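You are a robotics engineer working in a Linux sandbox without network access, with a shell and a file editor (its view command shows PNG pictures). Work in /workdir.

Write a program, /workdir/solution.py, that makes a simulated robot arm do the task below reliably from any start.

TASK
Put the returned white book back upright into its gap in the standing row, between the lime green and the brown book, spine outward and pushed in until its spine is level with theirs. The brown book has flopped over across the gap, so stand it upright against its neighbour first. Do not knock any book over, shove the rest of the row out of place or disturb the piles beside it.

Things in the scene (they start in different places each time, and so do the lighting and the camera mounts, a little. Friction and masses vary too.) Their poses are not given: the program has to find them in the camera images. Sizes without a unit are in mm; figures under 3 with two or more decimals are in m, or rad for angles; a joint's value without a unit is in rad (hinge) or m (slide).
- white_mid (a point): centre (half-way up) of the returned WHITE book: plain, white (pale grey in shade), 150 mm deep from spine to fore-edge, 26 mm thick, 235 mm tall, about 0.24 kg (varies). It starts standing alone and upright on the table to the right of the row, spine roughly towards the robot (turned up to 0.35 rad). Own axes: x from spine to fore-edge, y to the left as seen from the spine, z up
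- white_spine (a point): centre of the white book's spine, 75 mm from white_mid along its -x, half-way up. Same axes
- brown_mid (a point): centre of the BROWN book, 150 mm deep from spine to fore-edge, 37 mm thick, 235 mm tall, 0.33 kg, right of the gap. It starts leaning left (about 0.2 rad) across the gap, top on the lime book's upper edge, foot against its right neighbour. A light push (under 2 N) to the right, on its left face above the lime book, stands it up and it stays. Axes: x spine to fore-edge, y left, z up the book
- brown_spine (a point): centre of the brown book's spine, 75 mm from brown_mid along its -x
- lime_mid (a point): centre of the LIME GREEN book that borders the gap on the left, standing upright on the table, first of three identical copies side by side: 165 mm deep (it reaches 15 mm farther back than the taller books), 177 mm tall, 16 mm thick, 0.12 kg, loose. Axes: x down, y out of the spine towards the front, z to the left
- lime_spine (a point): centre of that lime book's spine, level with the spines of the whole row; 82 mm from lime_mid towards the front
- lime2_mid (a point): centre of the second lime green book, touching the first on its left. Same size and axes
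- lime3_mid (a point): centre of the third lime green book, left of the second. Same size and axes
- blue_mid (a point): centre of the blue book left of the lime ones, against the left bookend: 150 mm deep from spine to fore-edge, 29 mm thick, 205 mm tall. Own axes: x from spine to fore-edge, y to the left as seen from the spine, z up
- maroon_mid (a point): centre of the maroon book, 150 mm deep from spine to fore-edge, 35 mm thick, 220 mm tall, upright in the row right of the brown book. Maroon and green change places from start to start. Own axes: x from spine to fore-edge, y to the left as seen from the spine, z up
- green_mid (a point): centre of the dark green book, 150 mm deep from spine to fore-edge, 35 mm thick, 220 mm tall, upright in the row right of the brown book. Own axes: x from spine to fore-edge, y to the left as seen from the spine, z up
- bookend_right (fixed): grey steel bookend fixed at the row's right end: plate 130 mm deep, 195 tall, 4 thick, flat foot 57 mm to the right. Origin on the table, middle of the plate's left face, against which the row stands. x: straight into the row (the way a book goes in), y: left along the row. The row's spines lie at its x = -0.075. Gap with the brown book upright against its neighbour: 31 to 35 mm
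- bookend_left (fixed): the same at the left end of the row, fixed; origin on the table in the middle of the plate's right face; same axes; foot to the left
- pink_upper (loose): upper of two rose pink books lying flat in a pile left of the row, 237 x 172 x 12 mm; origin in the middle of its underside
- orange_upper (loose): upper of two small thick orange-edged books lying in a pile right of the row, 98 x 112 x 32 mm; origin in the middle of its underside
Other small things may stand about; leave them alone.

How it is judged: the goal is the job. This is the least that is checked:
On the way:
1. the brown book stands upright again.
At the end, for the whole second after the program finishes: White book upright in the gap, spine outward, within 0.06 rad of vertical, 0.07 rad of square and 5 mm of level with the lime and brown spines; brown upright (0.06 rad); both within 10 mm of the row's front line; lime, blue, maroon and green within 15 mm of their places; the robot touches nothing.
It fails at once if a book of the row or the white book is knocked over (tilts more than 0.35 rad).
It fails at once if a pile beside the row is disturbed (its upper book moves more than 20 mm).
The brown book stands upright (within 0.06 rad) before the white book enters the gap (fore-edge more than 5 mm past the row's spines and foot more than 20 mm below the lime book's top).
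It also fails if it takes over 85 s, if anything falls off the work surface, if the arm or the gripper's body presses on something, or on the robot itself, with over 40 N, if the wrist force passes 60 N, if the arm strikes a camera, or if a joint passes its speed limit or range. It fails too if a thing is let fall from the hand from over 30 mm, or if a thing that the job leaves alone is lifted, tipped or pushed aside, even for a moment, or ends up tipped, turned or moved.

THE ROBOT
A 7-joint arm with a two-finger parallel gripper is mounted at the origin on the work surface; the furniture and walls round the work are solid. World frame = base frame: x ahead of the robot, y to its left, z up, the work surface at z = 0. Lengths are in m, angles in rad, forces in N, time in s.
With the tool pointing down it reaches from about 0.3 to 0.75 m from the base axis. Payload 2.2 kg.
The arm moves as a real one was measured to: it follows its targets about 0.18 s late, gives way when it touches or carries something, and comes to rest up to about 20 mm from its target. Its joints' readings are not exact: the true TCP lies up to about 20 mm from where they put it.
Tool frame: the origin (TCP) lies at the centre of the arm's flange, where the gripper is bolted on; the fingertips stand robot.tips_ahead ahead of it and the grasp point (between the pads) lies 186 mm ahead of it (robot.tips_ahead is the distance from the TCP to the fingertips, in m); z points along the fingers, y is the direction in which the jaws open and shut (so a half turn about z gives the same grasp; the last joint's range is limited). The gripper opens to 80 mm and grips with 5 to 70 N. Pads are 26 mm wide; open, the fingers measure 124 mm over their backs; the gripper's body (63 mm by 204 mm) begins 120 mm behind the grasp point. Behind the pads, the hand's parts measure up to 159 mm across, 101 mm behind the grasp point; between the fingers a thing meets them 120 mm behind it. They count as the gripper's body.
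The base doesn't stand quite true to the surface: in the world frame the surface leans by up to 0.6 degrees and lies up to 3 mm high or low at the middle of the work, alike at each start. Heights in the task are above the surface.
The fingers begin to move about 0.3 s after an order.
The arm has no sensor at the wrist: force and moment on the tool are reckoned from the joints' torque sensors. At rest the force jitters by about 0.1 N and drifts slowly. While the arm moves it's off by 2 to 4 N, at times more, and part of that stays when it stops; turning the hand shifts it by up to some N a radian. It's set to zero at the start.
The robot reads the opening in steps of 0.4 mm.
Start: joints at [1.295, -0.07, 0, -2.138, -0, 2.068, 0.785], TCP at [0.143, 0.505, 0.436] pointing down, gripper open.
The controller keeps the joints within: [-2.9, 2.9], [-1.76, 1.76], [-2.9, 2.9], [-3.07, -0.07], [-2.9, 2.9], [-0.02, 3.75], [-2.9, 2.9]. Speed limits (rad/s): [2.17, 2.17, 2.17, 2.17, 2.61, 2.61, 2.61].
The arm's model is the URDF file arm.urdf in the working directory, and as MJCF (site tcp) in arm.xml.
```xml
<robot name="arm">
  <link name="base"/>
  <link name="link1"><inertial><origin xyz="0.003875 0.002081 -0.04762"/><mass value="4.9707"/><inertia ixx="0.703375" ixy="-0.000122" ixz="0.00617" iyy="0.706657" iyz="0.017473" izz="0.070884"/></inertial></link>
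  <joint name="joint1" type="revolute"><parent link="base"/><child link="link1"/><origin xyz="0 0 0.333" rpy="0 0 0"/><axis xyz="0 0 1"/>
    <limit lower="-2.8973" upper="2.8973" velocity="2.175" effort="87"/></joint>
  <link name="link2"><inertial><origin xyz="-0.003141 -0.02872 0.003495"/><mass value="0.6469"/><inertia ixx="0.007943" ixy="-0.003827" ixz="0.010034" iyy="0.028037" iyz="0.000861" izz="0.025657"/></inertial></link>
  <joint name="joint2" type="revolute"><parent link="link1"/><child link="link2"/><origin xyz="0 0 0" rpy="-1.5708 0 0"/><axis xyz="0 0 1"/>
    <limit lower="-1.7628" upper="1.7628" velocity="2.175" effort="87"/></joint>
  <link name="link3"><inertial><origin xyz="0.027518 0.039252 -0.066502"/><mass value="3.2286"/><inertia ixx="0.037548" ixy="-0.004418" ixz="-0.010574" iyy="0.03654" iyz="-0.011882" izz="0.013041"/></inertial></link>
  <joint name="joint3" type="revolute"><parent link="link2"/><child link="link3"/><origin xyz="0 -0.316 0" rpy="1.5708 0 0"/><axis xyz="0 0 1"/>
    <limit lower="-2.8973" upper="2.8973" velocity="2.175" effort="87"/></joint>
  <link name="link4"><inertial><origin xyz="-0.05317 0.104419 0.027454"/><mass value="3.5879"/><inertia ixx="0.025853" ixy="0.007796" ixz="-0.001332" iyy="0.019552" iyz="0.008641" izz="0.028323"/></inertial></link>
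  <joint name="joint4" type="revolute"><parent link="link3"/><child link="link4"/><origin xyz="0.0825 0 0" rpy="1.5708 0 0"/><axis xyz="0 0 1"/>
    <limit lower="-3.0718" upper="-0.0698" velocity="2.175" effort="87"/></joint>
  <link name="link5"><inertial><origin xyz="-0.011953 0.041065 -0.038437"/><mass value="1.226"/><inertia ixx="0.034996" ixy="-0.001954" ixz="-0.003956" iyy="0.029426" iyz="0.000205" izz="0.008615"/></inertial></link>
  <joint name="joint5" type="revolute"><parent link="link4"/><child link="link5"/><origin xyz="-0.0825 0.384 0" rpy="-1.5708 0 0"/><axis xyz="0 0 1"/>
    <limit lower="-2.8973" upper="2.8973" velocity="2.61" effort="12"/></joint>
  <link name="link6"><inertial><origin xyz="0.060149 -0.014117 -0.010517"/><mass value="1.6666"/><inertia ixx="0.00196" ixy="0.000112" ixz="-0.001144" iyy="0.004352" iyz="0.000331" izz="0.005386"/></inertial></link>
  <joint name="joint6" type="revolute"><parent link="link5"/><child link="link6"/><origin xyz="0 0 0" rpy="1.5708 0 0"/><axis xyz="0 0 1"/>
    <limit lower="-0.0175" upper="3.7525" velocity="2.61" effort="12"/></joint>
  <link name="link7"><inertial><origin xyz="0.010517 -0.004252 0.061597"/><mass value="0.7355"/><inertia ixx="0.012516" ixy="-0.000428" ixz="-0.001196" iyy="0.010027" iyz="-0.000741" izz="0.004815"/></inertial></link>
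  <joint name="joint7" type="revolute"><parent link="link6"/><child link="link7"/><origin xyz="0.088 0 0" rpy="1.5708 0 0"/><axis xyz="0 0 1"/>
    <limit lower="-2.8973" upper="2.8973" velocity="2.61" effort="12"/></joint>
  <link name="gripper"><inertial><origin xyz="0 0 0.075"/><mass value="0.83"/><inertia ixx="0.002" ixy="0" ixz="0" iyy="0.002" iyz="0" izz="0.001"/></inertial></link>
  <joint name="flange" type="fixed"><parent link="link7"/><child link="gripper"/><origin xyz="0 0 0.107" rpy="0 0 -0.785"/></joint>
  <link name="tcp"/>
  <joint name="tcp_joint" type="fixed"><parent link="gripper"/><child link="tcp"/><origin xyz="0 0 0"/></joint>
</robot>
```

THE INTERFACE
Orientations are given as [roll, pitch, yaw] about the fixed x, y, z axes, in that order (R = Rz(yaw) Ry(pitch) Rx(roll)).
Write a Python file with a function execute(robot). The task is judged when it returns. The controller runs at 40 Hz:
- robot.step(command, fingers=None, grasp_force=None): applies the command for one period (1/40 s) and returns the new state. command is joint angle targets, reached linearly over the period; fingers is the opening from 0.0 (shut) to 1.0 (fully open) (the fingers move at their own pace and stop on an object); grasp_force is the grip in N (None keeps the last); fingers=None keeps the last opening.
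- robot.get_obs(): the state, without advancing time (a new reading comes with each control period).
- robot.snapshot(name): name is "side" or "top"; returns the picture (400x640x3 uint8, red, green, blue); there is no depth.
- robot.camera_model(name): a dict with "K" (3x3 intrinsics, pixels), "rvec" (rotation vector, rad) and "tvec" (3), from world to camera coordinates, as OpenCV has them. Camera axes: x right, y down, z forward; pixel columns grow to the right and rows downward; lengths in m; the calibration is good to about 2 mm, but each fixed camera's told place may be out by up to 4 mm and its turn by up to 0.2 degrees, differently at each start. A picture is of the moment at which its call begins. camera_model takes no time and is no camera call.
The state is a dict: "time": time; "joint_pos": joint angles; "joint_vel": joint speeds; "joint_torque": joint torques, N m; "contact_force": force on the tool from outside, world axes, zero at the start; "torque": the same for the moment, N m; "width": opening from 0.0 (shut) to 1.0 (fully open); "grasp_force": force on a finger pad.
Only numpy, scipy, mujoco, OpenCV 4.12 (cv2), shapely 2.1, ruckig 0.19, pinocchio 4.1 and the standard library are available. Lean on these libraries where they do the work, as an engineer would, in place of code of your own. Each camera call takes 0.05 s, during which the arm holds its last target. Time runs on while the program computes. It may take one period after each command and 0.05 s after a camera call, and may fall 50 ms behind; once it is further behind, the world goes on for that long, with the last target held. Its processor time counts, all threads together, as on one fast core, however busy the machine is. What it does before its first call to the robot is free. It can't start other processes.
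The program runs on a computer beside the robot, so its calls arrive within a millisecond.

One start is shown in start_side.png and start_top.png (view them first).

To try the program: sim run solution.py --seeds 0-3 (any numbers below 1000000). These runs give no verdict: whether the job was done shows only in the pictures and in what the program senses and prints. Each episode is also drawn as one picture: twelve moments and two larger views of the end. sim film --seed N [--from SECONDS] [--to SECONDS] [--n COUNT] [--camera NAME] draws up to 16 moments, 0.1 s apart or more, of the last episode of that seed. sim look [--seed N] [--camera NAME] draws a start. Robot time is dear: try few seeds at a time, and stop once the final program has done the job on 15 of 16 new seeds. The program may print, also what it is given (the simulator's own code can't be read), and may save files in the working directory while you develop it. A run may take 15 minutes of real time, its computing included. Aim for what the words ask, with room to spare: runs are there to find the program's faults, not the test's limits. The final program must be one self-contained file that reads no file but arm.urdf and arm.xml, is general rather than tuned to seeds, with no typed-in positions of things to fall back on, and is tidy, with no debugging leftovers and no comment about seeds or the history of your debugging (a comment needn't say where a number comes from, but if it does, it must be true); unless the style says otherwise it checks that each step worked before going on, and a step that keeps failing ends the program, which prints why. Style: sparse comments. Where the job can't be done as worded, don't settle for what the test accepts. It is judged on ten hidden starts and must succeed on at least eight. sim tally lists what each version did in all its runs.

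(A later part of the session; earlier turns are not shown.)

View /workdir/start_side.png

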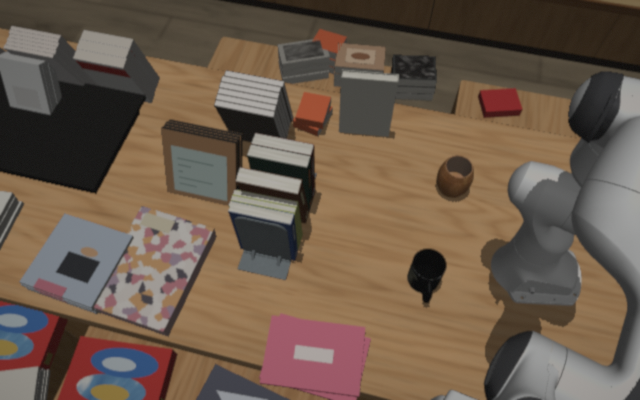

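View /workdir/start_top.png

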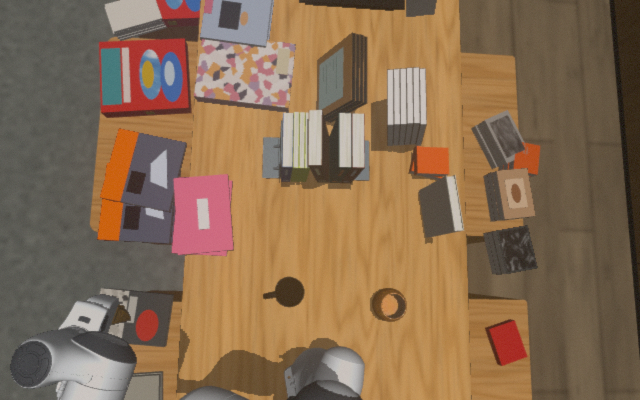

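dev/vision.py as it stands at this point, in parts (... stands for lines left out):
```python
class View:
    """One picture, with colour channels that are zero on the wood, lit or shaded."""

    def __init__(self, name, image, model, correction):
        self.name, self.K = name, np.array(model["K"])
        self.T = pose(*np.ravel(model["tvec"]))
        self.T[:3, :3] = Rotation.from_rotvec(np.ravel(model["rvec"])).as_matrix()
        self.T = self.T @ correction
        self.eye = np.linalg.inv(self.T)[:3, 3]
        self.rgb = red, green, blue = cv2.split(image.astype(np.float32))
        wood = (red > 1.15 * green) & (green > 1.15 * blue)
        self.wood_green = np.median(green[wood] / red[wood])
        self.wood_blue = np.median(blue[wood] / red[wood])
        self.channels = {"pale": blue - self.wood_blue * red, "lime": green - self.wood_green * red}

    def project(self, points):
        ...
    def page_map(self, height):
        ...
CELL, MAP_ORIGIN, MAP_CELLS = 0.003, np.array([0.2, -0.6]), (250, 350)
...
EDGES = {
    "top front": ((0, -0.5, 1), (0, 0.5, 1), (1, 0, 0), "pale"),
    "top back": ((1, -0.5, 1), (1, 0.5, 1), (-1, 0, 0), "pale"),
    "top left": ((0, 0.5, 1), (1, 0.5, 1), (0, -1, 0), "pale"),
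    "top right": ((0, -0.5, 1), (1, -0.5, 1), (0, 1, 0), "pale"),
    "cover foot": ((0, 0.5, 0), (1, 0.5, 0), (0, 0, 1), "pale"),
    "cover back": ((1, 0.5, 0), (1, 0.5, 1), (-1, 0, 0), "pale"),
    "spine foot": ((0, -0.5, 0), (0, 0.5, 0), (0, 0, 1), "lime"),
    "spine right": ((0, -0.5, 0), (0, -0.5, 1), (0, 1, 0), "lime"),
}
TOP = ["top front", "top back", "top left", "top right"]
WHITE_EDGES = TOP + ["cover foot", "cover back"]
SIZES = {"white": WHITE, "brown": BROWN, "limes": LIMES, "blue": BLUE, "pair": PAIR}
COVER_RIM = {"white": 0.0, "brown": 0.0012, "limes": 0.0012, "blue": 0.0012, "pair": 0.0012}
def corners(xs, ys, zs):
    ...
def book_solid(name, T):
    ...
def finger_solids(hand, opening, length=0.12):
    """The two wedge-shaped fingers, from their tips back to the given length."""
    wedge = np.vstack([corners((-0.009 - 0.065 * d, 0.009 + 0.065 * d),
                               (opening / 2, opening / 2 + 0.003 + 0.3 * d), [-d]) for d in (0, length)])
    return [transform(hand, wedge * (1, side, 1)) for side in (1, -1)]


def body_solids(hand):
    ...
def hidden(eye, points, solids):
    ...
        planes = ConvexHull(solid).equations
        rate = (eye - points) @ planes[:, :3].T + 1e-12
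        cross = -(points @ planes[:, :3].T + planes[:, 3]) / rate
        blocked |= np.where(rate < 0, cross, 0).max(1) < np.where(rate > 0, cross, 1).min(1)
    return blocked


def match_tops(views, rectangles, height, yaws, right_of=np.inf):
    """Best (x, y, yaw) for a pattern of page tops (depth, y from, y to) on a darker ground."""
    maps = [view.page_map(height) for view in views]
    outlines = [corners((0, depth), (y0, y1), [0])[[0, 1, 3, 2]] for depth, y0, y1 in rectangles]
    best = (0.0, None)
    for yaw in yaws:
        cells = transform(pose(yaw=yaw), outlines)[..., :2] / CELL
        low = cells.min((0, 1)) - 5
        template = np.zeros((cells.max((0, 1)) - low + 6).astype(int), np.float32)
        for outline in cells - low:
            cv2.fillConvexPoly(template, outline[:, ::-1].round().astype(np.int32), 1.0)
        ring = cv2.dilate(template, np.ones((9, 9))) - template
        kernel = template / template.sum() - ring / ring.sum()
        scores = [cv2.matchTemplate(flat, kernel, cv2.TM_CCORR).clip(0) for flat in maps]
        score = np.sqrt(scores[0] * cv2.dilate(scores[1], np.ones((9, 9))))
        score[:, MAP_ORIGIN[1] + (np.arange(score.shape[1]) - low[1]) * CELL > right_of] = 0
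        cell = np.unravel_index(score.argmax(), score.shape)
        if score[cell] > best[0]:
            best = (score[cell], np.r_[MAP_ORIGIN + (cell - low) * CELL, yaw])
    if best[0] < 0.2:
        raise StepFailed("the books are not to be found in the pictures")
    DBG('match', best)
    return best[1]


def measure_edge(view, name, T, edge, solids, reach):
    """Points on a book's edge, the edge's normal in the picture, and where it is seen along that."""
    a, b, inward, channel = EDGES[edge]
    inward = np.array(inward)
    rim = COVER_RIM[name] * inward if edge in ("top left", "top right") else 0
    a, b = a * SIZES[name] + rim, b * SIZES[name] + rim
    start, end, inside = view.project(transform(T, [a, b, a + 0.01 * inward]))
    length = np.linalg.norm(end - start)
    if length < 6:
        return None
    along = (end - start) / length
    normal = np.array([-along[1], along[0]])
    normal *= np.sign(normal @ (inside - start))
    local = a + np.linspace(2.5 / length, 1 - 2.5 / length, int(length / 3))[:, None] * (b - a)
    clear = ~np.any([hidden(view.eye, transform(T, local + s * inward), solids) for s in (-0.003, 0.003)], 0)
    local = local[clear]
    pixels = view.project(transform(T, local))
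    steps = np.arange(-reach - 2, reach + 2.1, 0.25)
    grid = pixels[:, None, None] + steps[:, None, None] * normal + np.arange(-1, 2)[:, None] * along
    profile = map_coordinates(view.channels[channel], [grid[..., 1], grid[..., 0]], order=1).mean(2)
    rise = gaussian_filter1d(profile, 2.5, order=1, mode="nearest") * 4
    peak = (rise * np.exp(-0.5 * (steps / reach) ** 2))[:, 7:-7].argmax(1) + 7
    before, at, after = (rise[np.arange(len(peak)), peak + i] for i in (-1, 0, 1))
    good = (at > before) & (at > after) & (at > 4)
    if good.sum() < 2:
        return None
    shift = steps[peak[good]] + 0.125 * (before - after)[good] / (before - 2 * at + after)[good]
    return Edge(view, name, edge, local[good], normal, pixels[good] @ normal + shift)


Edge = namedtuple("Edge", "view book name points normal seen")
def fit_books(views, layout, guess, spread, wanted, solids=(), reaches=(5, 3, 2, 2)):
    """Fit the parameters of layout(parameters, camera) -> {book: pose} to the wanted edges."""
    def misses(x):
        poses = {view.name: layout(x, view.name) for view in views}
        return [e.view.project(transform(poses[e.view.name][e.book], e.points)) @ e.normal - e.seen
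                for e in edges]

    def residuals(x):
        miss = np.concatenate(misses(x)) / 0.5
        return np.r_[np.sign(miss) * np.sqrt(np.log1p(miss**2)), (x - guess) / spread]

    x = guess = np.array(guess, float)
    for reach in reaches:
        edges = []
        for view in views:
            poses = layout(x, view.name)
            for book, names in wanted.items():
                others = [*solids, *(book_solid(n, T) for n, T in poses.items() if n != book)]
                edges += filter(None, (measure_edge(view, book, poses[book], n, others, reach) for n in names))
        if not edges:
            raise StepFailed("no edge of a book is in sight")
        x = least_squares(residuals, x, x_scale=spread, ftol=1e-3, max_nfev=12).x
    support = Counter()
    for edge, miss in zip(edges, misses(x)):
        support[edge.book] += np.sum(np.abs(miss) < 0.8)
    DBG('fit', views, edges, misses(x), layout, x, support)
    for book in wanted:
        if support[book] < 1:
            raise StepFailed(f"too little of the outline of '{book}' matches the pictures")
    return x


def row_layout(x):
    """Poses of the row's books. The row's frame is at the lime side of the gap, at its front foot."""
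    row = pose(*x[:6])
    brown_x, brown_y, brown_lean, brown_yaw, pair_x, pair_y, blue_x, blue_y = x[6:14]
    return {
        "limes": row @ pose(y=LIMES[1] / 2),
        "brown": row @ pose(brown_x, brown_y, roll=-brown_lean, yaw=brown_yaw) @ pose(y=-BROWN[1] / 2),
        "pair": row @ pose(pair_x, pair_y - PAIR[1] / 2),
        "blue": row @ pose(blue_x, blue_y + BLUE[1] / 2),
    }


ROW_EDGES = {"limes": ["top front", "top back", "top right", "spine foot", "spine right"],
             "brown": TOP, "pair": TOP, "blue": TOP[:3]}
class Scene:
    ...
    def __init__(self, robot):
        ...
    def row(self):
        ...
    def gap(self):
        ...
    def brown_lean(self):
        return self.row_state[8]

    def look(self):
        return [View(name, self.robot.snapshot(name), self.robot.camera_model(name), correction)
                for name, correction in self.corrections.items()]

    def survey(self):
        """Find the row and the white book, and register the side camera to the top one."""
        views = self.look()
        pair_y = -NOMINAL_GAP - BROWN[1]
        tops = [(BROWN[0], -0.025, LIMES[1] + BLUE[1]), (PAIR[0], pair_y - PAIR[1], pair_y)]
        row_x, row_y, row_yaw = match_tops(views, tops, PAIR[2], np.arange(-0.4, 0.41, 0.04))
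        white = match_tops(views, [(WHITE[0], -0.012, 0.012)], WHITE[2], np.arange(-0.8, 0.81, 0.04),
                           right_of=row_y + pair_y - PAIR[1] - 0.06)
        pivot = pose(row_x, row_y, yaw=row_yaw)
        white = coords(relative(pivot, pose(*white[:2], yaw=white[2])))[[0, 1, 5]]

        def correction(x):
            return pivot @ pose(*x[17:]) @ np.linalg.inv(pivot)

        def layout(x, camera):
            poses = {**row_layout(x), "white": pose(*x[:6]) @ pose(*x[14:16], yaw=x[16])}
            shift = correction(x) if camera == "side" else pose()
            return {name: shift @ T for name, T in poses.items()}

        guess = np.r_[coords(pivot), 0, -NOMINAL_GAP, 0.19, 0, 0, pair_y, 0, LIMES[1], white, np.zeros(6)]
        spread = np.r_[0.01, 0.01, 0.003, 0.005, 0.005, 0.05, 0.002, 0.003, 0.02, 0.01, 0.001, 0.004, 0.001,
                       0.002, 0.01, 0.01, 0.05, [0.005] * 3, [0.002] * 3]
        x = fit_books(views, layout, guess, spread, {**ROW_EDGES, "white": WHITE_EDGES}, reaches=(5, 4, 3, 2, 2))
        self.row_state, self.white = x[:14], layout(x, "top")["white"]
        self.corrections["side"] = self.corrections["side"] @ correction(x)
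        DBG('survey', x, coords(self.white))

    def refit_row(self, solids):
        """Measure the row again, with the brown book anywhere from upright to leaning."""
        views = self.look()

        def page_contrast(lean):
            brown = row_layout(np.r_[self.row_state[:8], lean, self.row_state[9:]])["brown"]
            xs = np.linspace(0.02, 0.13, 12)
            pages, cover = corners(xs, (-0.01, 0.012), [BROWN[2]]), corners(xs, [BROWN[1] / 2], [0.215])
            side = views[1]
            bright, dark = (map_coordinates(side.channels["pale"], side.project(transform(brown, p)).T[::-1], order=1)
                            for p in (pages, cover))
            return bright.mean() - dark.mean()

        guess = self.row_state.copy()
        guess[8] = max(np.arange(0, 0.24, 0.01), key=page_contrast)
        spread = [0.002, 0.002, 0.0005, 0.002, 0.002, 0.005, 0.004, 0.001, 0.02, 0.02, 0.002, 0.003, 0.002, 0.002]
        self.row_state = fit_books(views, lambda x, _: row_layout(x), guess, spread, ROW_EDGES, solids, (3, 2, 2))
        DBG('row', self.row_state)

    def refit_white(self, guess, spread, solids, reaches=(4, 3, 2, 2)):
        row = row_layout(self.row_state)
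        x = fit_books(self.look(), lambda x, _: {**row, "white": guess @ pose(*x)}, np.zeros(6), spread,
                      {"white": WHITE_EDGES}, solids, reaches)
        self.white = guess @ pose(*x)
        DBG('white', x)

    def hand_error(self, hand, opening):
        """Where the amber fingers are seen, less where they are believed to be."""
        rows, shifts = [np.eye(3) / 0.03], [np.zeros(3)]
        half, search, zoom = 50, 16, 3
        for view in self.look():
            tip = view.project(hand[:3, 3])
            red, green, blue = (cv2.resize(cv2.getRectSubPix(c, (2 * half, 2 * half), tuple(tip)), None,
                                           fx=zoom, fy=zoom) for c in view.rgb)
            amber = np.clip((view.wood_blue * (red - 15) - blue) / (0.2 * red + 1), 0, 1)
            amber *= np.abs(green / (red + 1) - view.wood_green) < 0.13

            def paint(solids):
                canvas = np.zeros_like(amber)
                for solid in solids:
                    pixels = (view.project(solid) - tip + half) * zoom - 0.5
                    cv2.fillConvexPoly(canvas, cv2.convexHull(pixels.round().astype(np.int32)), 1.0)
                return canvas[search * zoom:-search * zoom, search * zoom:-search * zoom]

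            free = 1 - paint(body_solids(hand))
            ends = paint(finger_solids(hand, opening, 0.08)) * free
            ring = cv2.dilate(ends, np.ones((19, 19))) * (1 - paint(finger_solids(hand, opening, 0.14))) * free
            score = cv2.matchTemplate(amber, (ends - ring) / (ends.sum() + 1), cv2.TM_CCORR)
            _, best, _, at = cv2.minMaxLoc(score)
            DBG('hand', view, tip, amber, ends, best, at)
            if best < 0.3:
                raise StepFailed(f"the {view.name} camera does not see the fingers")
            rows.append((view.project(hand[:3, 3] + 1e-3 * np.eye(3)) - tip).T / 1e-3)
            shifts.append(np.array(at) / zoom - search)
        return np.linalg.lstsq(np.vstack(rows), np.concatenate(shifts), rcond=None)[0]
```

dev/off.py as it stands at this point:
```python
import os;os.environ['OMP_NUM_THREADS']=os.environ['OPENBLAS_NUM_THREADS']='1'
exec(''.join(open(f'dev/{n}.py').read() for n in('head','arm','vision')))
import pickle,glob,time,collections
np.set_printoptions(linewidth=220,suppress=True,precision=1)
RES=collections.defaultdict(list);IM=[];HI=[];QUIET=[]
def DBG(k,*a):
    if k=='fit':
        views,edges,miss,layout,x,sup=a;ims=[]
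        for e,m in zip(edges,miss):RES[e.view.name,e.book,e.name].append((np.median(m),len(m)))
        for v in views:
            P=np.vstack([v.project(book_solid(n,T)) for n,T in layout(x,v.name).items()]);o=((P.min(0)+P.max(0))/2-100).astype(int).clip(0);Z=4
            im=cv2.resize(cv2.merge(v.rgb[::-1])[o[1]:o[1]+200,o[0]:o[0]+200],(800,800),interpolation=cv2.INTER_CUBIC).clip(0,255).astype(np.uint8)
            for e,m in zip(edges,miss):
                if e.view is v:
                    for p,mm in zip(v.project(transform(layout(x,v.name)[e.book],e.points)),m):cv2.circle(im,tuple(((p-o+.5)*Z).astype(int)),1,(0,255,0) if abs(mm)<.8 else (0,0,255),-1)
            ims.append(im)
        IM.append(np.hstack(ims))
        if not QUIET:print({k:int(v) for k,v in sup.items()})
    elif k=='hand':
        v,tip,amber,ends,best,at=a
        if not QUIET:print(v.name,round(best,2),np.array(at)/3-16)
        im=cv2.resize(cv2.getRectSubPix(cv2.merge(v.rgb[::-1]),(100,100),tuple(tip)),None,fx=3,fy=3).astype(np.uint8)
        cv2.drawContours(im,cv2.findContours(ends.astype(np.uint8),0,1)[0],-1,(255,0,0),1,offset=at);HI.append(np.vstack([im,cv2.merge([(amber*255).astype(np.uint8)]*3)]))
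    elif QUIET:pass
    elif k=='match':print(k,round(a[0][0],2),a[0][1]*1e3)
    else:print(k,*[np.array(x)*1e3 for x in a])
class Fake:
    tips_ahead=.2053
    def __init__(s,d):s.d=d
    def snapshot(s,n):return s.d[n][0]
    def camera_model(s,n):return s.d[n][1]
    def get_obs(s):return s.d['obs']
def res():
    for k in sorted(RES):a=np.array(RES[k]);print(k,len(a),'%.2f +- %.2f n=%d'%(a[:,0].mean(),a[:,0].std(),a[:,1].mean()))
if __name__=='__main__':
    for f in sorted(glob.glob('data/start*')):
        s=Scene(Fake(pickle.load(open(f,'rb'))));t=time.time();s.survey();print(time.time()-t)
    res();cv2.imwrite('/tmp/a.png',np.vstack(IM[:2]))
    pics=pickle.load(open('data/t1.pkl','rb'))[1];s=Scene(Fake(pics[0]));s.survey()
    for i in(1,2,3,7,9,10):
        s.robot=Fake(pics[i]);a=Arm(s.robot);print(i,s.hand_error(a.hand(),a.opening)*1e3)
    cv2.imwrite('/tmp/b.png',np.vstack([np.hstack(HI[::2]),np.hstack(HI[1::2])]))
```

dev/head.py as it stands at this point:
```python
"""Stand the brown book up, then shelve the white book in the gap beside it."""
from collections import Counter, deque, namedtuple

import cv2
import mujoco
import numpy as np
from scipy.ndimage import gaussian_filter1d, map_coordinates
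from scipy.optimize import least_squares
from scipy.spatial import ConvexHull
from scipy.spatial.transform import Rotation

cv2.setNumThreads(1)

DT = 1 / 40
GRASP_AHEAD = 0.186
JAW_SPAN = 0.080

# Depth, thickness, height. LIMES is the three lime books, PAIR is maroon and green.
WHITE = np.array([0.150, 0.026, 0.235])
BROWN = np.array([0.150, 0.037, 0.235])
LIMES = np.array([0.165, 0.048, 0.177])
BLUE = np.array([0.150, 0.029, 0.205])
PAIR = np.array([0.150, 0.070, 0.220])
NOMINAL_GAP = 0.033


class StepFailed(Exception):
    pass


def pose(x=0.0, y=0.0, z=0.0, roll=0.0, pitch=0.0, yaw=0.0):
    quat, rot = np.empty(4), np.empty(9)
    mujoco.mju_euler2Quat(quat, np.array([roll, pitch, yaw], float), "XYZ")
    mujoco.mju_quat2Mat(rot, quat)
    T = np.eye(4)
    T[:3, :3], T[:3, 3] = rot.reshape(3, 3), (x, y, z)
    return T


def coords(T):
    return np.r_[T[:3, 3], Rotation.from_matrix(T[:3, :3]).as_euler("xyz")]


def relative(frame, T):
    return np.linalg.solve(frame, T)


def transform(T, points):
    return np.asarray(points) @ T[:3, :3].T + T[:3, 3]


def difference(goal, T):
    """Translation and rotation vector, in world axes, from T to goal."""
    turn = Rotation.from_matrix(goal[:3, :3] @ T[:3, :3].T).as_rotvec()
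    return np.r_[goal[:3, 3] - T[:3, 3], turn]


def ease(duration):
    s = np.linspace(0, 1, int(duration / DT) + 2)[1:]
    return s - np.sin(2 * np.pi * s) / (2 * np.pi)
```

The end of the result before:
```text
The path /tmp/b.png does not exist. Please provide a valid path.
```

```bash
cd /workdir; python - <<'E'
s=open('dev/vision.py').read()
s=s.replace('{"pale": blue - self.wood_blue * red,','{"blue": blue, "pale": blue - self.wood_blue * red,')
s=s.replace('"""One picture, with colour channels that are zero on the wood, lit or shaded."""','"""One picture. Its pale and lime channels are zero on the wood, lit or shaded."""')
import re
s=re.sub(r'("top \w+": .*)"pale"',r'\1"blue"',s)
s=s.replace("(at > 4)","(at > 1.5)").replace("int(length / 3))","round(length / 3))")
a=s.index("def match_tops");b=s.index("def measure_edge")
s=s[:a]+'''def match_tops(views, rectangles, height, yaws):
    """Places (x, y, yaw), best first, of a pattern of page tops (depth, y from, y to) on a darker ground."""
    maps = [view.page_map(height) for view in views]
    outlines = [corners((0, depth), (y0, y1), [0])[[0, 1, 3, 2]] for depth, y0, y1 in rectangles]
    scores = []
    for yaw in yaws:
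        cells = (transform(pose(yaw=yaw), outlines)[..., 1::-1] / CELL).round().astype(np.int32)
        anchor = 5 - cells.min((0, 1))
        template = np.zeros((cells.max((0, 1)) + anchor + 6)[::-1], np.float32)
        for outline in cells + anchor:
            cv2.fillConvexPoly(template, outline, 1.0)
        ring = cv2.dilate(template, np.ones((9, 9))) - template
        kernel = template / template.sum() - ring / ring.sum()
        top, side = (cv2.filter2D(flat, -1, kernel, anchor=anchor.tolist()).clip(0) for flat in maps)
        scores.append(np.sqrt(top * cv2.dilate(side, np.ones((9, 9)))))
    score, turn = np.max(scores, 0), yaws[np.argmax(scores, 0)]
    peaks = np.argwhere((score == cv2.dilate(score, np.ones((31, 31)))) & (score > 0.2))
    peaks = sorted(map(tuple, peaks), key=lambda cell: -score[cell])
    DBG('match', [score[c] for c in peaks])
    return [np.r_[MAP_ORIGIN + np.array(cell) * CELL, turn[cell]] for cell in peaks]


'''+s[b:]
s=s.replace('''    """Fit the parameters of layout(parameters, camera) -> {book: pose} to the wanted edges."""''','''    """Fit layout(x, camera) -> {book: pose} to the wanted edges. Returns x and matching points per book."""''')
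s=s.replace('''        if not edges:
            raise StepFailed("no edge of a book is in sight")''','''        if not edges:
            return x, Counter()''')
a=s.index("    for book in wanted:\n        if support");b=s.index("def row_layout")
s=s[:a]+'''    return x, support


def require(support, **least):
    for book, count in least.items():
        if support[book] < count:
            raise StepFailed(f"too little of the outline of '{book}' matches the pictures")


'''+s[b:]
a=s.index("    def survey");b=s.index("        def correction")
s=s[:a]+'''    def survey(self):
        """Find the row and the white book, and register the side camera to the top one."""
        views = self.look()
        pair_y = -NOMINAL_GAP - BROWN[1]
        tops = [(BROWN[0], -0.025, LIMES[1] + BLUE[1]), (PAIR[0], pair_y - PAIR[1], pair_y)]
        rows = match_tops(views, tops, PAIR[2], np.arange(-0.4, 0.41, 0.04))
        if not rows:
            raise StepFailed("the row is not to be found in the pictures")
        pivot = pose(*rows[0][:2], yaw=rows[0][2])
        singles = [pose(x, y, yaw=yaw) for x, y, yaw in
                   match_tops(views, [(WHITE[0], -0.012, 0.012)], WHITE[2], np.arange(-0.8, 0.81, 0.04))]
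        singles = [T for T in singles if relative(pivot, T)[1, 3] < pair_y - PAIR[1] - 0.05][:4]
        if not singles:
            raise StepFailed("the white book is not to be found in the pictures")

        def likeness(T):
            return fit_books(views, lambda x, _: {"white": T @ pose(*x[:3], yaw=x[3])}, np.zeros(4),
                             [0.01, 0.01, 0.01, 0.05], {"white": WHITE_EDGES}, reaches=(5, 2))[1]["white"]

        white = coords(relative(pivot, max(singles, key=likeness)))[[0, 1, 5]]

'''+s[b:]
s=s.replace("0.003, 0.005, 0.005, 0.05,","0.003, 0.008, 0.008, 0.05,")
s=s.replace('''        x = fit_books(views, layout, guess, spread, {**ROW_EDGES, "white": WHITE_EDGES}, reaches=(5, 4, 3, 2, 2))
''','''        wanted = {**ROW_EDGES, "white": WHITE_EDGES}
        x, support = fit_books(views, layout, guess, spread, wanted, reaches=(5, 4, 3, 2, 2))
        require(support, white=80, brown=50, pair=50, limes=12)
''')
s=s.replace('''        self.row_state = fit_books(views, lambda x, _: row_layout(x), guess, spread, ROW_EDGES, solids, (3, 2, 2))
''','''        x, support = fit_books(views, lambda x, _: row_layout(x), guess, spread, ROW_EDGES, solids, (3, 2, 2))
        require(support, brown=20, pair=20, limes=8)
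        self.row_state = x
''')
s=s.replace('''        x = fit_books(self.look(), lambda x, _: {**row, "white": guess @ pose(*x)}, np.zeros(6), spread,
                      {"white": WHITE_EDGES}, solids, reaches)
''','''        x, support = fit_books(self.look(), lambda x, _: {**row, "white": guess @ pose(*x)}, np.zeros(6), spread,
                               {"white": WHITE_EDGES}, solids, reaches)
        require(support, white=20)
''')
s=s.replace("best < 0.3","best < 0.0")
open('dev/vision.py','w').write(s)
s=open('dev/off.py').read()
s=s.replace("    elif k=='match':print(k,round(a[0][0],2),a[0][1]*1e3)\n","").replace("views,edges,miss,layout,x,sup=a;ims=[]","views,edges,miss,layout,x,sup=a;ims=[]\n        if len(x)==4:\n            if not QUIET:print('cand',sup['white'],end=' ')\n            return")
open('dev/off.py','w').write(s)
E
python dev/off.py; python -c "
import pickle
p=pickle.load(open('data/t1.pkl','rb'))[1][1]
import numpy as np;np.set_printoptions(linewidth=200)
for n in ('side','top'):print(p[n][0].min((0,1)))
print(p['side'][0][150,310:345].T)"
```

View /tmp/b.png

```text
match [564.4 348.6 333.7]
match [630.7 604.6 542.4 460.4 458.8 457.4 359.2 261.8 242.5 230.6 217.3 215.1 208.6 206.9]
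cand 82 cand 41 cand 43 {'limes': 25, 'brown': 61, 'pair': 87, 'blue': 43, 'white': 99}
survey [ 568.1   49.    -1.4  -11.9   -5.   -68.    -0.7  -34.9  191.6   -3.    -0.7  -73.3   -0.7   48.  -180.3 -348.5    1.4    1.1    0.8    2.6   -1.2   -0.8    0.2] [ 364.6 -286.4    1.8  -12.    -5.   -66.6]
0.994297981262207
match [510.9 308.6 301.4 208.3 207.6]
match [556.2 498.  495.3 439.7 431.6 407.7 375.1 306.9 273.3 269.6 269.6 258.6 231.3 231.1 223.9]
cand 79 cand 49 cand 44 {'limes': 27, 'brown': 76, 'pair': 82, 'blue': 47, 'white': 97}
survey [ 540.    21.5   -1.8   -8.    -1.6   35.6    0.2  -35.9  192.3   -3.1    0.2  -72.8    0.1   47.4 -174.9 -343.1 -118.1    1.3   -4.7    4.7   -1.3    0.    -0. ] [ 377.5 -327.6    0.7   -7.8   -2.5  -82.5]
0.9255902767181396
match [552.3 307.2 284.5 202.7 201.3]
match [577.  555.5 521.  439.3 428.2 395.1 373.9 336.9 310.8 271.2 241.3 222.2 214.5 214.5]
cand 88 cand 53 {'limes': 26, 'brown': 75, 'pair': 77, 'blue': 50, 'white': 100}
survey [ 525.6   11.7   -1.6  -12.    -6.9   24.     0.8  -35.1  188.4   -1.5    0.6  -72.5    0.6   47.9 -130.3 -329.3  209.1   -0.3    0.7    1.9   -1.6   -0.7   -0.6] [ 403.3 -320.6    1.5  -13.2   -4.3  233.1]
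0.9137365818023682
match [506.8 314.5 306.8 217.1 206.7 205.3]
match [564.1 484.1 448.8 448.4 404.6 402.2 375.  369.6 368.4 271.7 212.7]
cand 93 cand 38 cand 36 {'limes': 23, 'brown': 82, 'pair': 90, 'blue': 52, 'white': 114}
survey [ 534.4   53.7   -0.6   -8.9   -3.   -34.9    0.2  -36.4  193.4   -1.9   -0.2  -70.6    0.2   48.  -146.5 -339.5 -228.7   -5.2    3.8   -4.1   -0.7   -0.3    0.7] [ 376.2 -280.5    2.    -7.9   -5.  -263.5]
0.908534049987793
match [506.5 318.2 260.5 235.4 213.7 206.6 202. ]
match [587.4 466.1 450.1 443.9 441.1 401.9 378.7 376.9 364.7 260.8 233.3 223.6 222.7 215.2 209.7]
cand 58 cand 92 {'limes': 31, 'brown': 86, 'pair': 86, 'blue': 49, 'white': 107}
survey [ 555.    28.     0.4   -5.2  -10.3  -93.8    0.6  -36.3  195.7   -2.3    0.3  -72.3    0.5   47.9 -124.3 -350.4  368.9    2.     5.7   -3.1   -0.4   -1.4    1.6] [ 398.4 -309.2    0.9   -8.6   -7.7  275.1]
0.897148609161377
match [544.4 349.4 324.5]
match [590.6 567.1 546.1 455.7 436.  380.7 347.3 244.6 241.  211.2 210.8 203.1 202.9 202.9]
cand 61 cand 43 cand 37 {'limes': 27, 'brown': 83, 'pair': 86, 'blue': 48, 'white': 108}
survey [ 583.3   41.    -3.7  -12.2   -3.6 -100.2   -0.1  -36.4  194.4   -1.2   -0.3  -73.5   -0.    47.6 -155.  -382.   232.2    5.2   -1.2   -0.3   -1.3   -0.9    1.7] [ 390.8 -323.6    0.5  -12.7   -0.6  132. ]
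0.9167187213897705
('side', 'blue', 'top back') 5 0.05 +- 0.10 n=2
('side', 'blue', 'top front') 5 0.08 +- 0.09 n=4
('side', 'blue', 'top left') 6 -0.01 +- 0.01 n=19
('side', 'brown', 'top back') 6 -0.00 +- 0.04 n=4
('side', 'brown', 'top front') 6 0.13 +- 0.09 n=3
('side', 'brown', 'top left') 6 0.25 +- 0.04 n=17
('side', 'brown', 'top right') 6 0.30 +- 0.04 n=14
('side', 'limes', 'spine foot') 6 -0.09 +- 0.03 n=5
('side', 'limes', 'spine right') 6 -0.06 +- 0.13 n=7
('side', 'limes', 'top back') 3 -0.44 +- 0.12 n=3
('side', 'limes', 'top right') 3 -0.04 +- 0.11 n=2
('side', 'pair', 'top back') 6 0.04 +- 0.05 n=6
('side', 'pair', 'top front') 6 0.08 +- 0.07 n=6
('side', 'pair', 'top left') 6 0.08 +- 0.04 n=14
('side', 'pair', 'top right') 6 0.37 +- 0.11 n=11
('side', 'white', 'cover back') 6 0.08 +- 0.24 n=13
('side', 'white', 'cover foot') 6 -0.06 +- 0.04 n=14
('side', 'white', 'top front') 5 -0.27 +- 0.25 n=2
('side', 'white', 'top left') 6 0.09 +- 0.04 n=14
('side', 'white', 'top right') 4 0.12 +- 0.11 n=3
('top', 'blue', 'top back') 6 0.07 +- 0.13 n=3
('top', 'blue', 'top front') 6 -0.02 +- 0.05 n=3
('top', 'blue', 'top left') 6 -0.00 +- 0.03 n=16
('top', 'brown', 'top back') 6 -0.02 +- 0.06 n=4
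('top', 'brown', 'top front') 6 -0.14 +- 0.07 n=3
('top', 'brown', 'top left') 6 -0.36 +- 0.15 n=13
('top', 'brown', 'top right') 6 -0.15 +- 0.04 n=15
('top', 'limes', 'spine foot') 6 -0.09 +- 0.05 n=4
('top', 'limes', 'spine right') 6 -0.12 +- 0.05 n=3
('top', 'limes', 'top back') 5 -0.53 +- 0.10 n=4
('top', 'pair', 'top back') 6 -0.05 +- 0.05 n=6
('top', 'pair', 'top front') 6 -0.04 +- 0.02 n=7
('top', 'pair', 'top left') 6 0.04 +- 0.03 n=16
('top', 'pair', 'top right') 6 -0.03 +- 0.06 n=15
('top', 'white', 'cover back') 6 -0.07 +- 0.10 n=8
('top', 'white', 'cover foot') 6 0.04 +- 0.03 n=14
('top', 'white', 'top back') 2 -0.79 +- 0.01 n=2
('top', 'white', 'top front') 6 -0.12 +- 0.10 n=2
('top', 'white', 'top left') 6 0.01 +- 0.03 n=17
('top', 'white', 'top right') 6 0.09 +- 0.07 n=14
match [506.8 314.5 306.8 217.1 206.7 205.3]
match [564.1 484.1 448.8 448.4 404.6 402.2 375.  369.6 368.4 271.7 212.7]
cand 93 cand 38 cand 36 {'limes': 23, 'brown': 82, 'pair': 90, 'blue': 52, 'white': 114}
survey [ 534.4   53.7   -0.6   -8.9   -3.   -34.9    0.2  -36.4  193.4   -1.9   -0.2  -70.6    0.2   48.  -146.5 -339.5 -228.7   -5.2    3.8   -4.1   -0.7   -0.3    0.7] [ 376.2 -280.5    2.    -7.9   -5.  -263.5]
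top 0.67 [-2.   1.3]
side 0.1 [3.3 2.3]
1 [-6.5  5.3  1.7]
top 0.73 [-3.3  0.3]
side 0.18 [ 5.  -0.7]
2 [-10.3  11.4  23.4]
top 0.74 [-3.3  0.3]
side 0.17 [ 5.3 -1. ]
3 [-11.   11.6  25.3]
top 0.72 [-3.3  0.3]
side 0.17 [ 5.3 -1. ]
7 [-10.9  11.6  25.1]
top 0.85 [-5.3 -2. ]
side 0.13 [ 3. -1.]
9 [-4.2 26.9 32. ]
top 0.74 [-5.3 -0.7]
side 0.07 [ 4.  -2.3]
10 [-7.4 30.  39.6]
[10 10 10]
[10 10 10]
[[132 132 132 131 126 109  89  77  74  75  74  74  74  74  74  74  74  74  75  77  85 103 119 129 132 132 133 133 132 129 122 116 116 115 116]
 [103 104 104 103  98  84  68  59  56  57  57  57  56  56  56  56  56  56  57  58  66  80  93 101 102 103 103 103 102 102 103 111 114 114 115]
 [ 73  74  74  74  70  56  43  34  32  34  33  32  31  33  33  31  33  31  33  35  40  53  65  71  72  72  73  73  72  75  88 106 112 112 113]]
```

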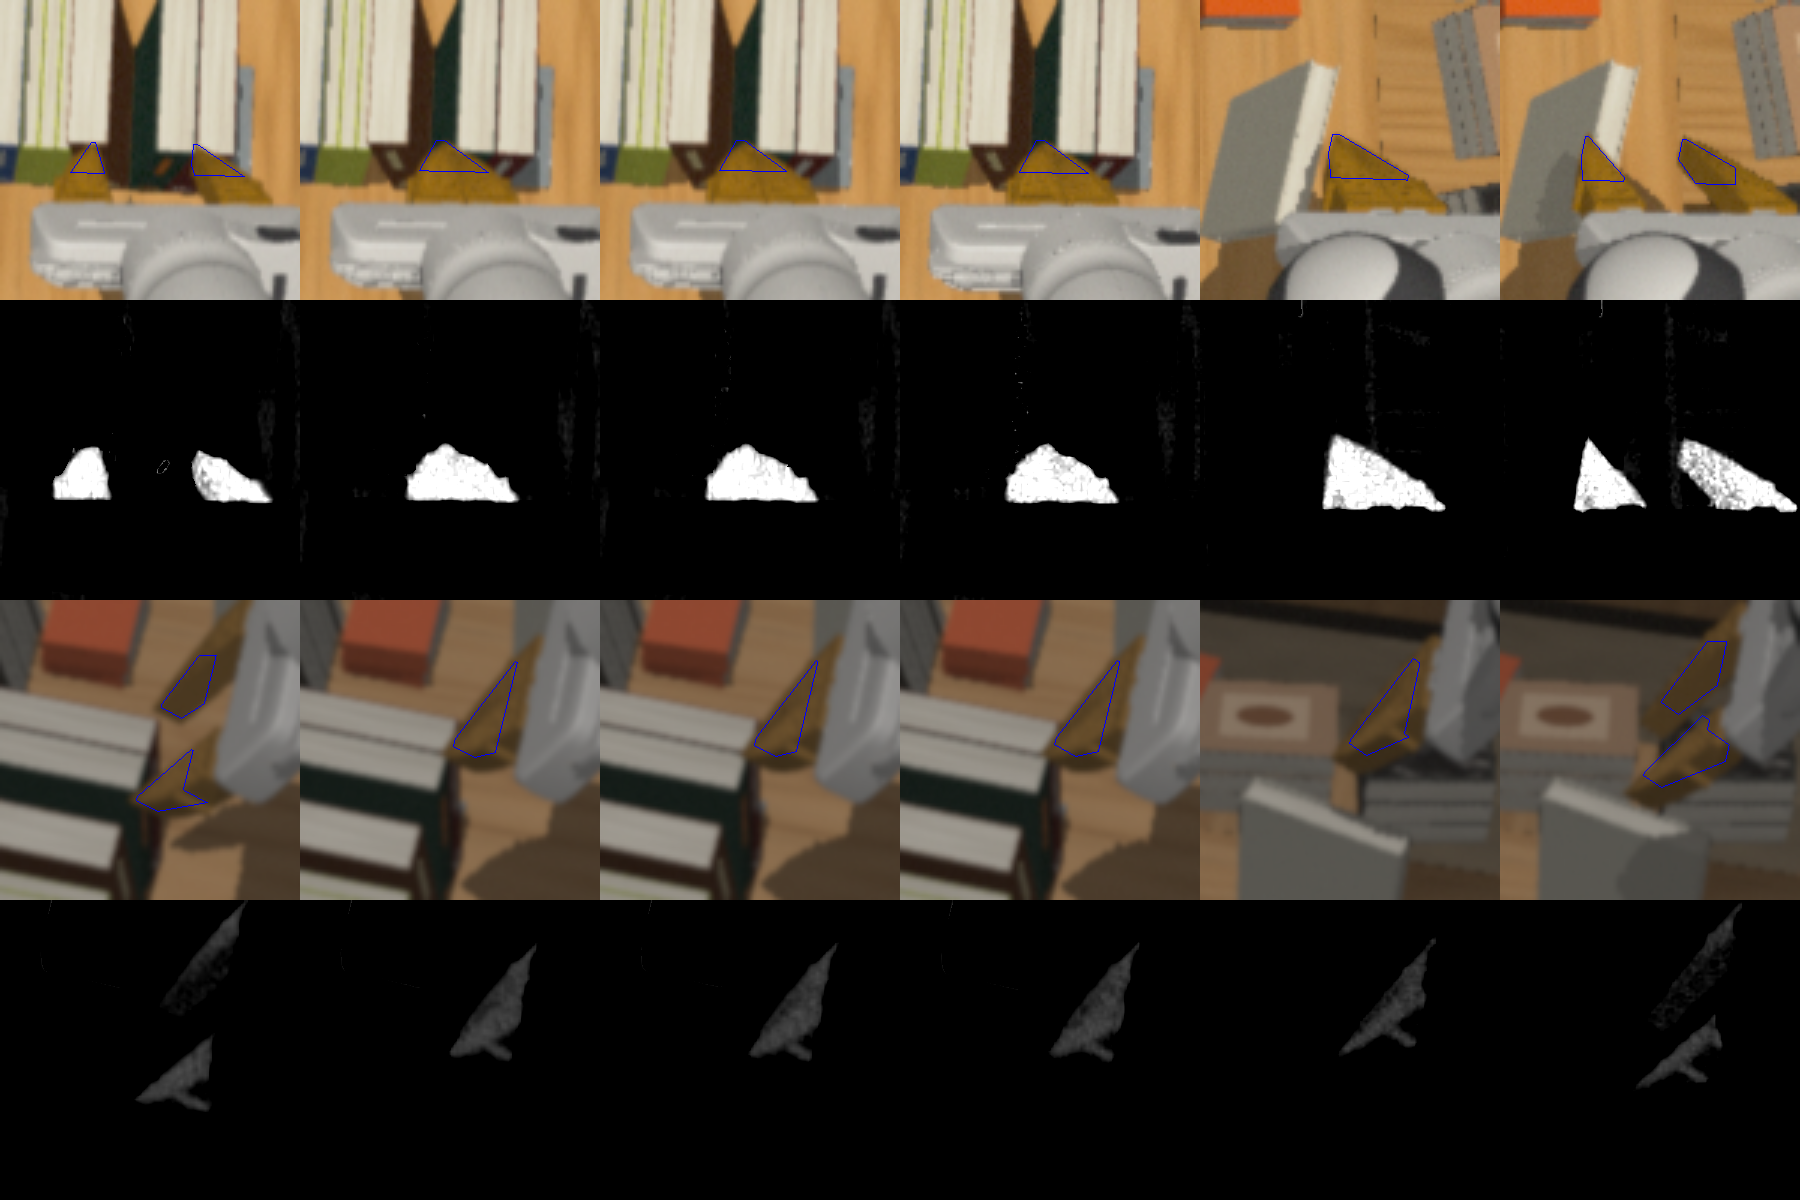

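```bash
cd /workdir; python - <<'E'
s=open('dev/vision.py').read()
s=s.replace("    peak = (rise * np.exp","    crests = np.where(rise == maximum_filter1d(rise, 3), rise, 0)\n    peak = (crests * np.exp")
s=s.replace("cv2.split(image.astype(np.float32))","cv2.split(image.astype(np.float32) - image.min() + 1)")
s=s.replace("(green > 1.15 * blue)","(green > 1.15 * blue) & (red > red.mean())")
a=s.index("            amber = np.clip");b=s.index("            def paint")
s=s[:a]+'''            amber = (view.wood_blue - blue / red) * (np.abs(green / red - view.wood_green) < 0.14) * (red > 25)
            amber = np.clip((amber / max(np.percentile(amber, 99), 0.1) - 0.2) / 0.3, 0, 1).astype(np.float32)

'''+s[b:]
s=s.replace('''corners((-0.009 - 0.065 * d, 0.009 + 0.065 * d),
                               (opening / 2, opening / 2 + 0.003 + 0.3 * d), [-d])''','''corners((-FG[0] - FG[1] * d, FG[0] + FG[1] * d),
                               (opening / 2, opening / 2 + FG[2] + FG[3] * d), [-d])''')
s="FG=[.009,.065,.003,.3]\n"+s
open('dev/vision.py','w').write(s)
E
sed -i 's/gaussian_filter1d, map_coordinates/gaussian_filter1d, map_coordinates, maximum_filter1d/' dev/head.py
cat > dev/fg.py <<'E'
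exec(open('dev/off.py').read().split("if __name__")[0]);QUIET.append(1)
pics=pickle.load(open('data/t1.pkl','rb'))[1];s=Scene(Fake(pics[0]));s.survey()
import itertools
V={}
for i in(1,2,9,10):s.robot=Fake(pics[i]);a=Arm(s.robot);V[i]=(s.look(),a.hand(),a.opening)
out=[]
def DBG(k,v,tip,amber,ends,best,at):sc.append((best-.5)*ends.sum())
for FG in itertools.product([.007,.009,.011,.013],[0,.04,.08],[.001,.003,.005],[.25,.3,.35]):
    sc=[];E=[]
    for v,h,o in V.values():s.look=lambda:v;E.append(s.hand_error(h,o)*1e3)
    out.append((sum(sc),FG,np.ravel(E)))
for o in sorted(out,key=lambda o:-o[0])[:8]:print(*o)
E
python dev/off.py | grep -v ^match; python dev/fg.py
```

View /tmp/b.png

```text
cand 116 cand 43 cand 60 {'limes': 27, 'brown': 98, 'pair': 110, 'blue': 53, 'white': 129}
survey [ 568.7   48.8   -3.1  -11.9   -6.8  -66.5   -0.3  -36.4  196.1   -1.9   -0.5  -73.5   -0.5   48.1 -181.2 -348.9    3.7    1.2   -0.4    1.9   -1.3   -1.     0.8] [ 364.7 -287.3   -0.2  -11.9   -6.8  -62.8]
0.8586313724517822
cand 108 cand 48 cand 59 {'limes': 36, 'brown': 100, 'pair': 110, 'blue': 53, 'white': 124}
survey [ 540.3   21.4   -2.6   -8.4   -1.9   35.4    0.2  -36.5  193.9   -3.     0.2  -73.     0.1   47.5 -175.2 -343.3 -116.7    1.6   -5.6    3.9   -1.3   -0.4   -0.5] [ 377.4 -327.8   -0.    -8.1   -2.9  -81.3]
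0.8483264446258545
cand 118 cand 61 {'limes': 52, 'brown': 98, 'pair': 109, 'blue': 53, 'white': 132}
survey [ 525.3   16.2   -1.4  -13.2   -5.9   25.2    0.8  -37.8  179.6   -2.9    0.5  -77.6    0.7   43.  -130.6 -333.6  207.6   -0.2    0.8    1.5   -1.8   -1.1   -1.2] [ 403.1 -320.5    2.2  -14.1   -3.   232.8]
0.8625011444091797
cand 112 cand 46 cand 48 {'limes': 38, 'brown': 100, 'pair': 111, 'blue': 54, 'white': 129}
survey [ 534.8   53.9   -1.7   -9.1   -3.9  -34.6    0.3  -36.7  192.9   -2.2   -0.2  -71.1    0.3   47.8 -146.9 -340.1 -228.9   -5.     2.6   -5.3   -0.6   -0.2    0.8] [ 376.2 -280.9    0.9   -8.    -5.8 -263.5]
0.8719568252563477
cand 118 cand 66 {'limes': 37, 'brown': 98, 'pair': 109, 'blue': 53, 'white': 137}
survey [ 555.    28.     0.6   -5.9   -8.5  -95.     0.1  -36.5  196.3   -2.6   -0.   -72.4    0.3   48.  -123.8 -350.2  369.8    2.6    4.6   -5.3   -0.    -1.5    2.8] [ 398.5 -308.9    1.6   -8.6   -5.7  274.9]
0.8143084049224854
cand 92 cand 61 cand 44 {'limes': 49, 'brown': 97, 'pair': 109, 'blue': 55, 'white': 130}
survey [ 583.6   42.    -4.9  -13.1   -4.4 -100.     0.2  -37.1  191.6   -1.1    0.   -75.     0.3   46.4 -155.3 -383.5  232.     5.4   -2.    -0.9   -1.3   -1.1    1.8] [ 390.8 -324.1   -0.6  -13.8   -1.3  132. ]
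0.8351986408233643
('side', 'blue', 'top back') 6 0.41 +- 0.24 n=3
('side', 'blue', 'top front') 6 0.17 +- 0.11 n=4
('side', 'blue', 'top left') 6 -0.02 +- 0.02 n=21
('side', 'brown', 'top back') 6 0.05 +- 0.06 n=5
('side', 'brown', 'top front') 6 0.16 +- 0.07 n=5
('side', 'brown', 'top left') 6 0.29 +- 0.04 n=21
('side', 'brown', 'top right') 6 0.32 +- 0.07 n=20
('side', 'limes', 'spine foot') 6 -0.06 +- 0.10 n=5
('side', 'limes', 'spine right') 6 -0.08 +- 0.16 n=11
('side', 'limes', 'top back') 6 -0.62 +- 0.24 n=6
('side', 'limes', 'top front') 6 -1.85 +- 0.18 n=5
('side', 'limes', 'top right') 6 -0.08 +- 0.17 n=8
('side', 'pair', 'top back') 6 0.10 +- 0.05 n=8
('side', 'pair', 'top front') 6 0.13 +- 0.07 n=8
('side', 'pair', 'top left') 6 0.11 +- 0.04 n=20
('side', 'pair', 'top right') 6 0.41 +- 0.09 n=19
('side', 'white', 'cover back') 6 0.08 +- 0.13 n=17
('side', 'white', 'cover foot') 6 -0.08 +- 0.05 n=17
('side', 'white', 'top back') 6 -0.77 +- 0.20 n=3
('side', 'white', 'top front') 6 -0.34 +- 0.21 n=3
('side', 'white', 'top left') 6 0.01 +- 0.05 n=19
('side', 'white', 'top right') 6 -0.92 +- 0.29 n=19
('top', 'blue', 'top back') 6 0.06 +- 0.09 n=3
('top', 'blue', 'top front') 6 -0.00 +- 0.06 n=4
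('top', 'blue', 'top left') 6 -0.00 +- 0.03 n=18
('top', 'brown', 'top back') 6 -0.01 +- 0.06 n=4
('top', 'brown', 'top front') 6 -0.13 +- 0.06 n=5
('top', 'brown', 'top left') 6 -0.35 +- 0.13 n=18
('top', 'brown', 'top right') 6 -0.18 +- 0.03 n=18
('top', 'limes', 'spine foot') 6 -0.12 +- 0.10 n=5
('top', 'limes', 'spine right') 6 0.17 +- 0.50 n=3
('top', 'limes', 'top back') 6 -0.57 +- 0.16 n=5
('top', 'limes', 'top front') 6 -1.88 +- 0.16 n=6
('top', 'pair', 'top back') 6 -0.07 +- 0.06 n=8
('top', 'pair', 'top front') 6 -0.04 +- 0.04 n=9
('top', 'pair', 'top left') 6 0.08 +- 0.02 n=18
('top', 'pair', 'top right') 6 -0.06 +- 0.05 n=18
('top', 'white', 'cover back') 6 -0.06 +- 0.13 n=9
('top', 'white', 'cover foot') 6 0.05 +- 0.04 n=16
('top', 'white', 'top back') 6 -0.96 +- 0.11 n=3
('top', 'white', 'top front') 6 -0.21 +- 0.27 n=3
('top', 'white', 'top left') 6 -0.05 +- 0.06 n=18
('top', 'white', 'top right') 6 0.07 +- 0.03 n=18
cand 112 cand 46 cand 48 {'limes': 38, 'brown': 100, 'pair': 111, 'blue': 54, 'white': 129}
survey [ 534.8   53.9   -1.7   -9.1   -3.9  -34.6    0.3  -36.7  192.9   -2.2   -0.2  -71.1    0.3   47.8 -146.9 -340.1 -228.9   -5.     2.6   -5.3   -0.6   -0.2    0.8] [ 376.2 -280.9    0.9   -8.    -5.8 -263.5]
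top 0.66 [-2.   0.7]
side 0.8 [0.  4.3]
1 [ -0.2   3.6 -11. ]
top 0.74 [-4.3 -0.3]
side 0.86 [1.  2.7]
2 [-3.2 11.7  8.3]
top 0.75 [-4.3 -0.3]
side 0.86 [1.  2.7]
3 [-3.2 11.7  8.3]
top 0.73 [-4.7 -0.7]
side 0.86 [1.  2.7]
7 [-3.1 12.7  9.8]
top 0.91 [-5.3 -2.3]
side 0.86 [-3.7  5.7]
9 [  6.9   8.5 -11.7]
top 0.84 [-5.7 -1. ]
side 0.89 [-2.3  4.7]
10 [ 3.1 12.5 -4. ]
11918.159 (0.013, 0.08, 0.005, 0.35) [-7.4  4.2 -5.8 -9.5  8.8  4.5 -1.7 10.4 -3.8 -2.  13.1  0.9]
11625.006 (0.013, 0.04, 0.005, 0.35) [-6.4  4.4 -4.3 -7.3  7.9  3.7 -0.5 11.  -2.2 -1.3 14.   3. ]
11523.206 (0.013, 0.08, 0.005, 0.3) [-7.   4.2 -5.6 -8.6  9.9  5.9 -1.4 11.1 -1.9 -1.6 13.2  1.1]
11416.578 (0.011, 0.08, 0.005, 0.35) [-5.3  4.1 -6.7 -7.2  7.7  2.2  0.2 12.2 -1.2 -0.8 13.7  2.5]
11396.127 (0.013, 0.08, 0.003, 0.35) [-5.6  4.  -7.7 -7.6  8.4  1.1 -0.4 14.2 -0.4 -0.8 13.7  0.4]
10916.467 (0.013, 0.04, 0.003, 0.35) [-4.8  4.  -8.  -5.7  8.5  1.7  1.  12.8 -1.9  0.  13.6  0.1]
10855.448 (0.013, 0.04, 0.005, 0.3) [-5.4  4.2 -6.1 -6.7  9.9  6.5  0.3 10.8 -2.5 -0.8 13.7  2.5]
10813.331 (0.013, 0.08, 0.003, 0.3) [-5.1  3.9 -9.  -6.2 10.4  3.7  0.1 12.9 -1.6  0.  13.6  0.1]
```

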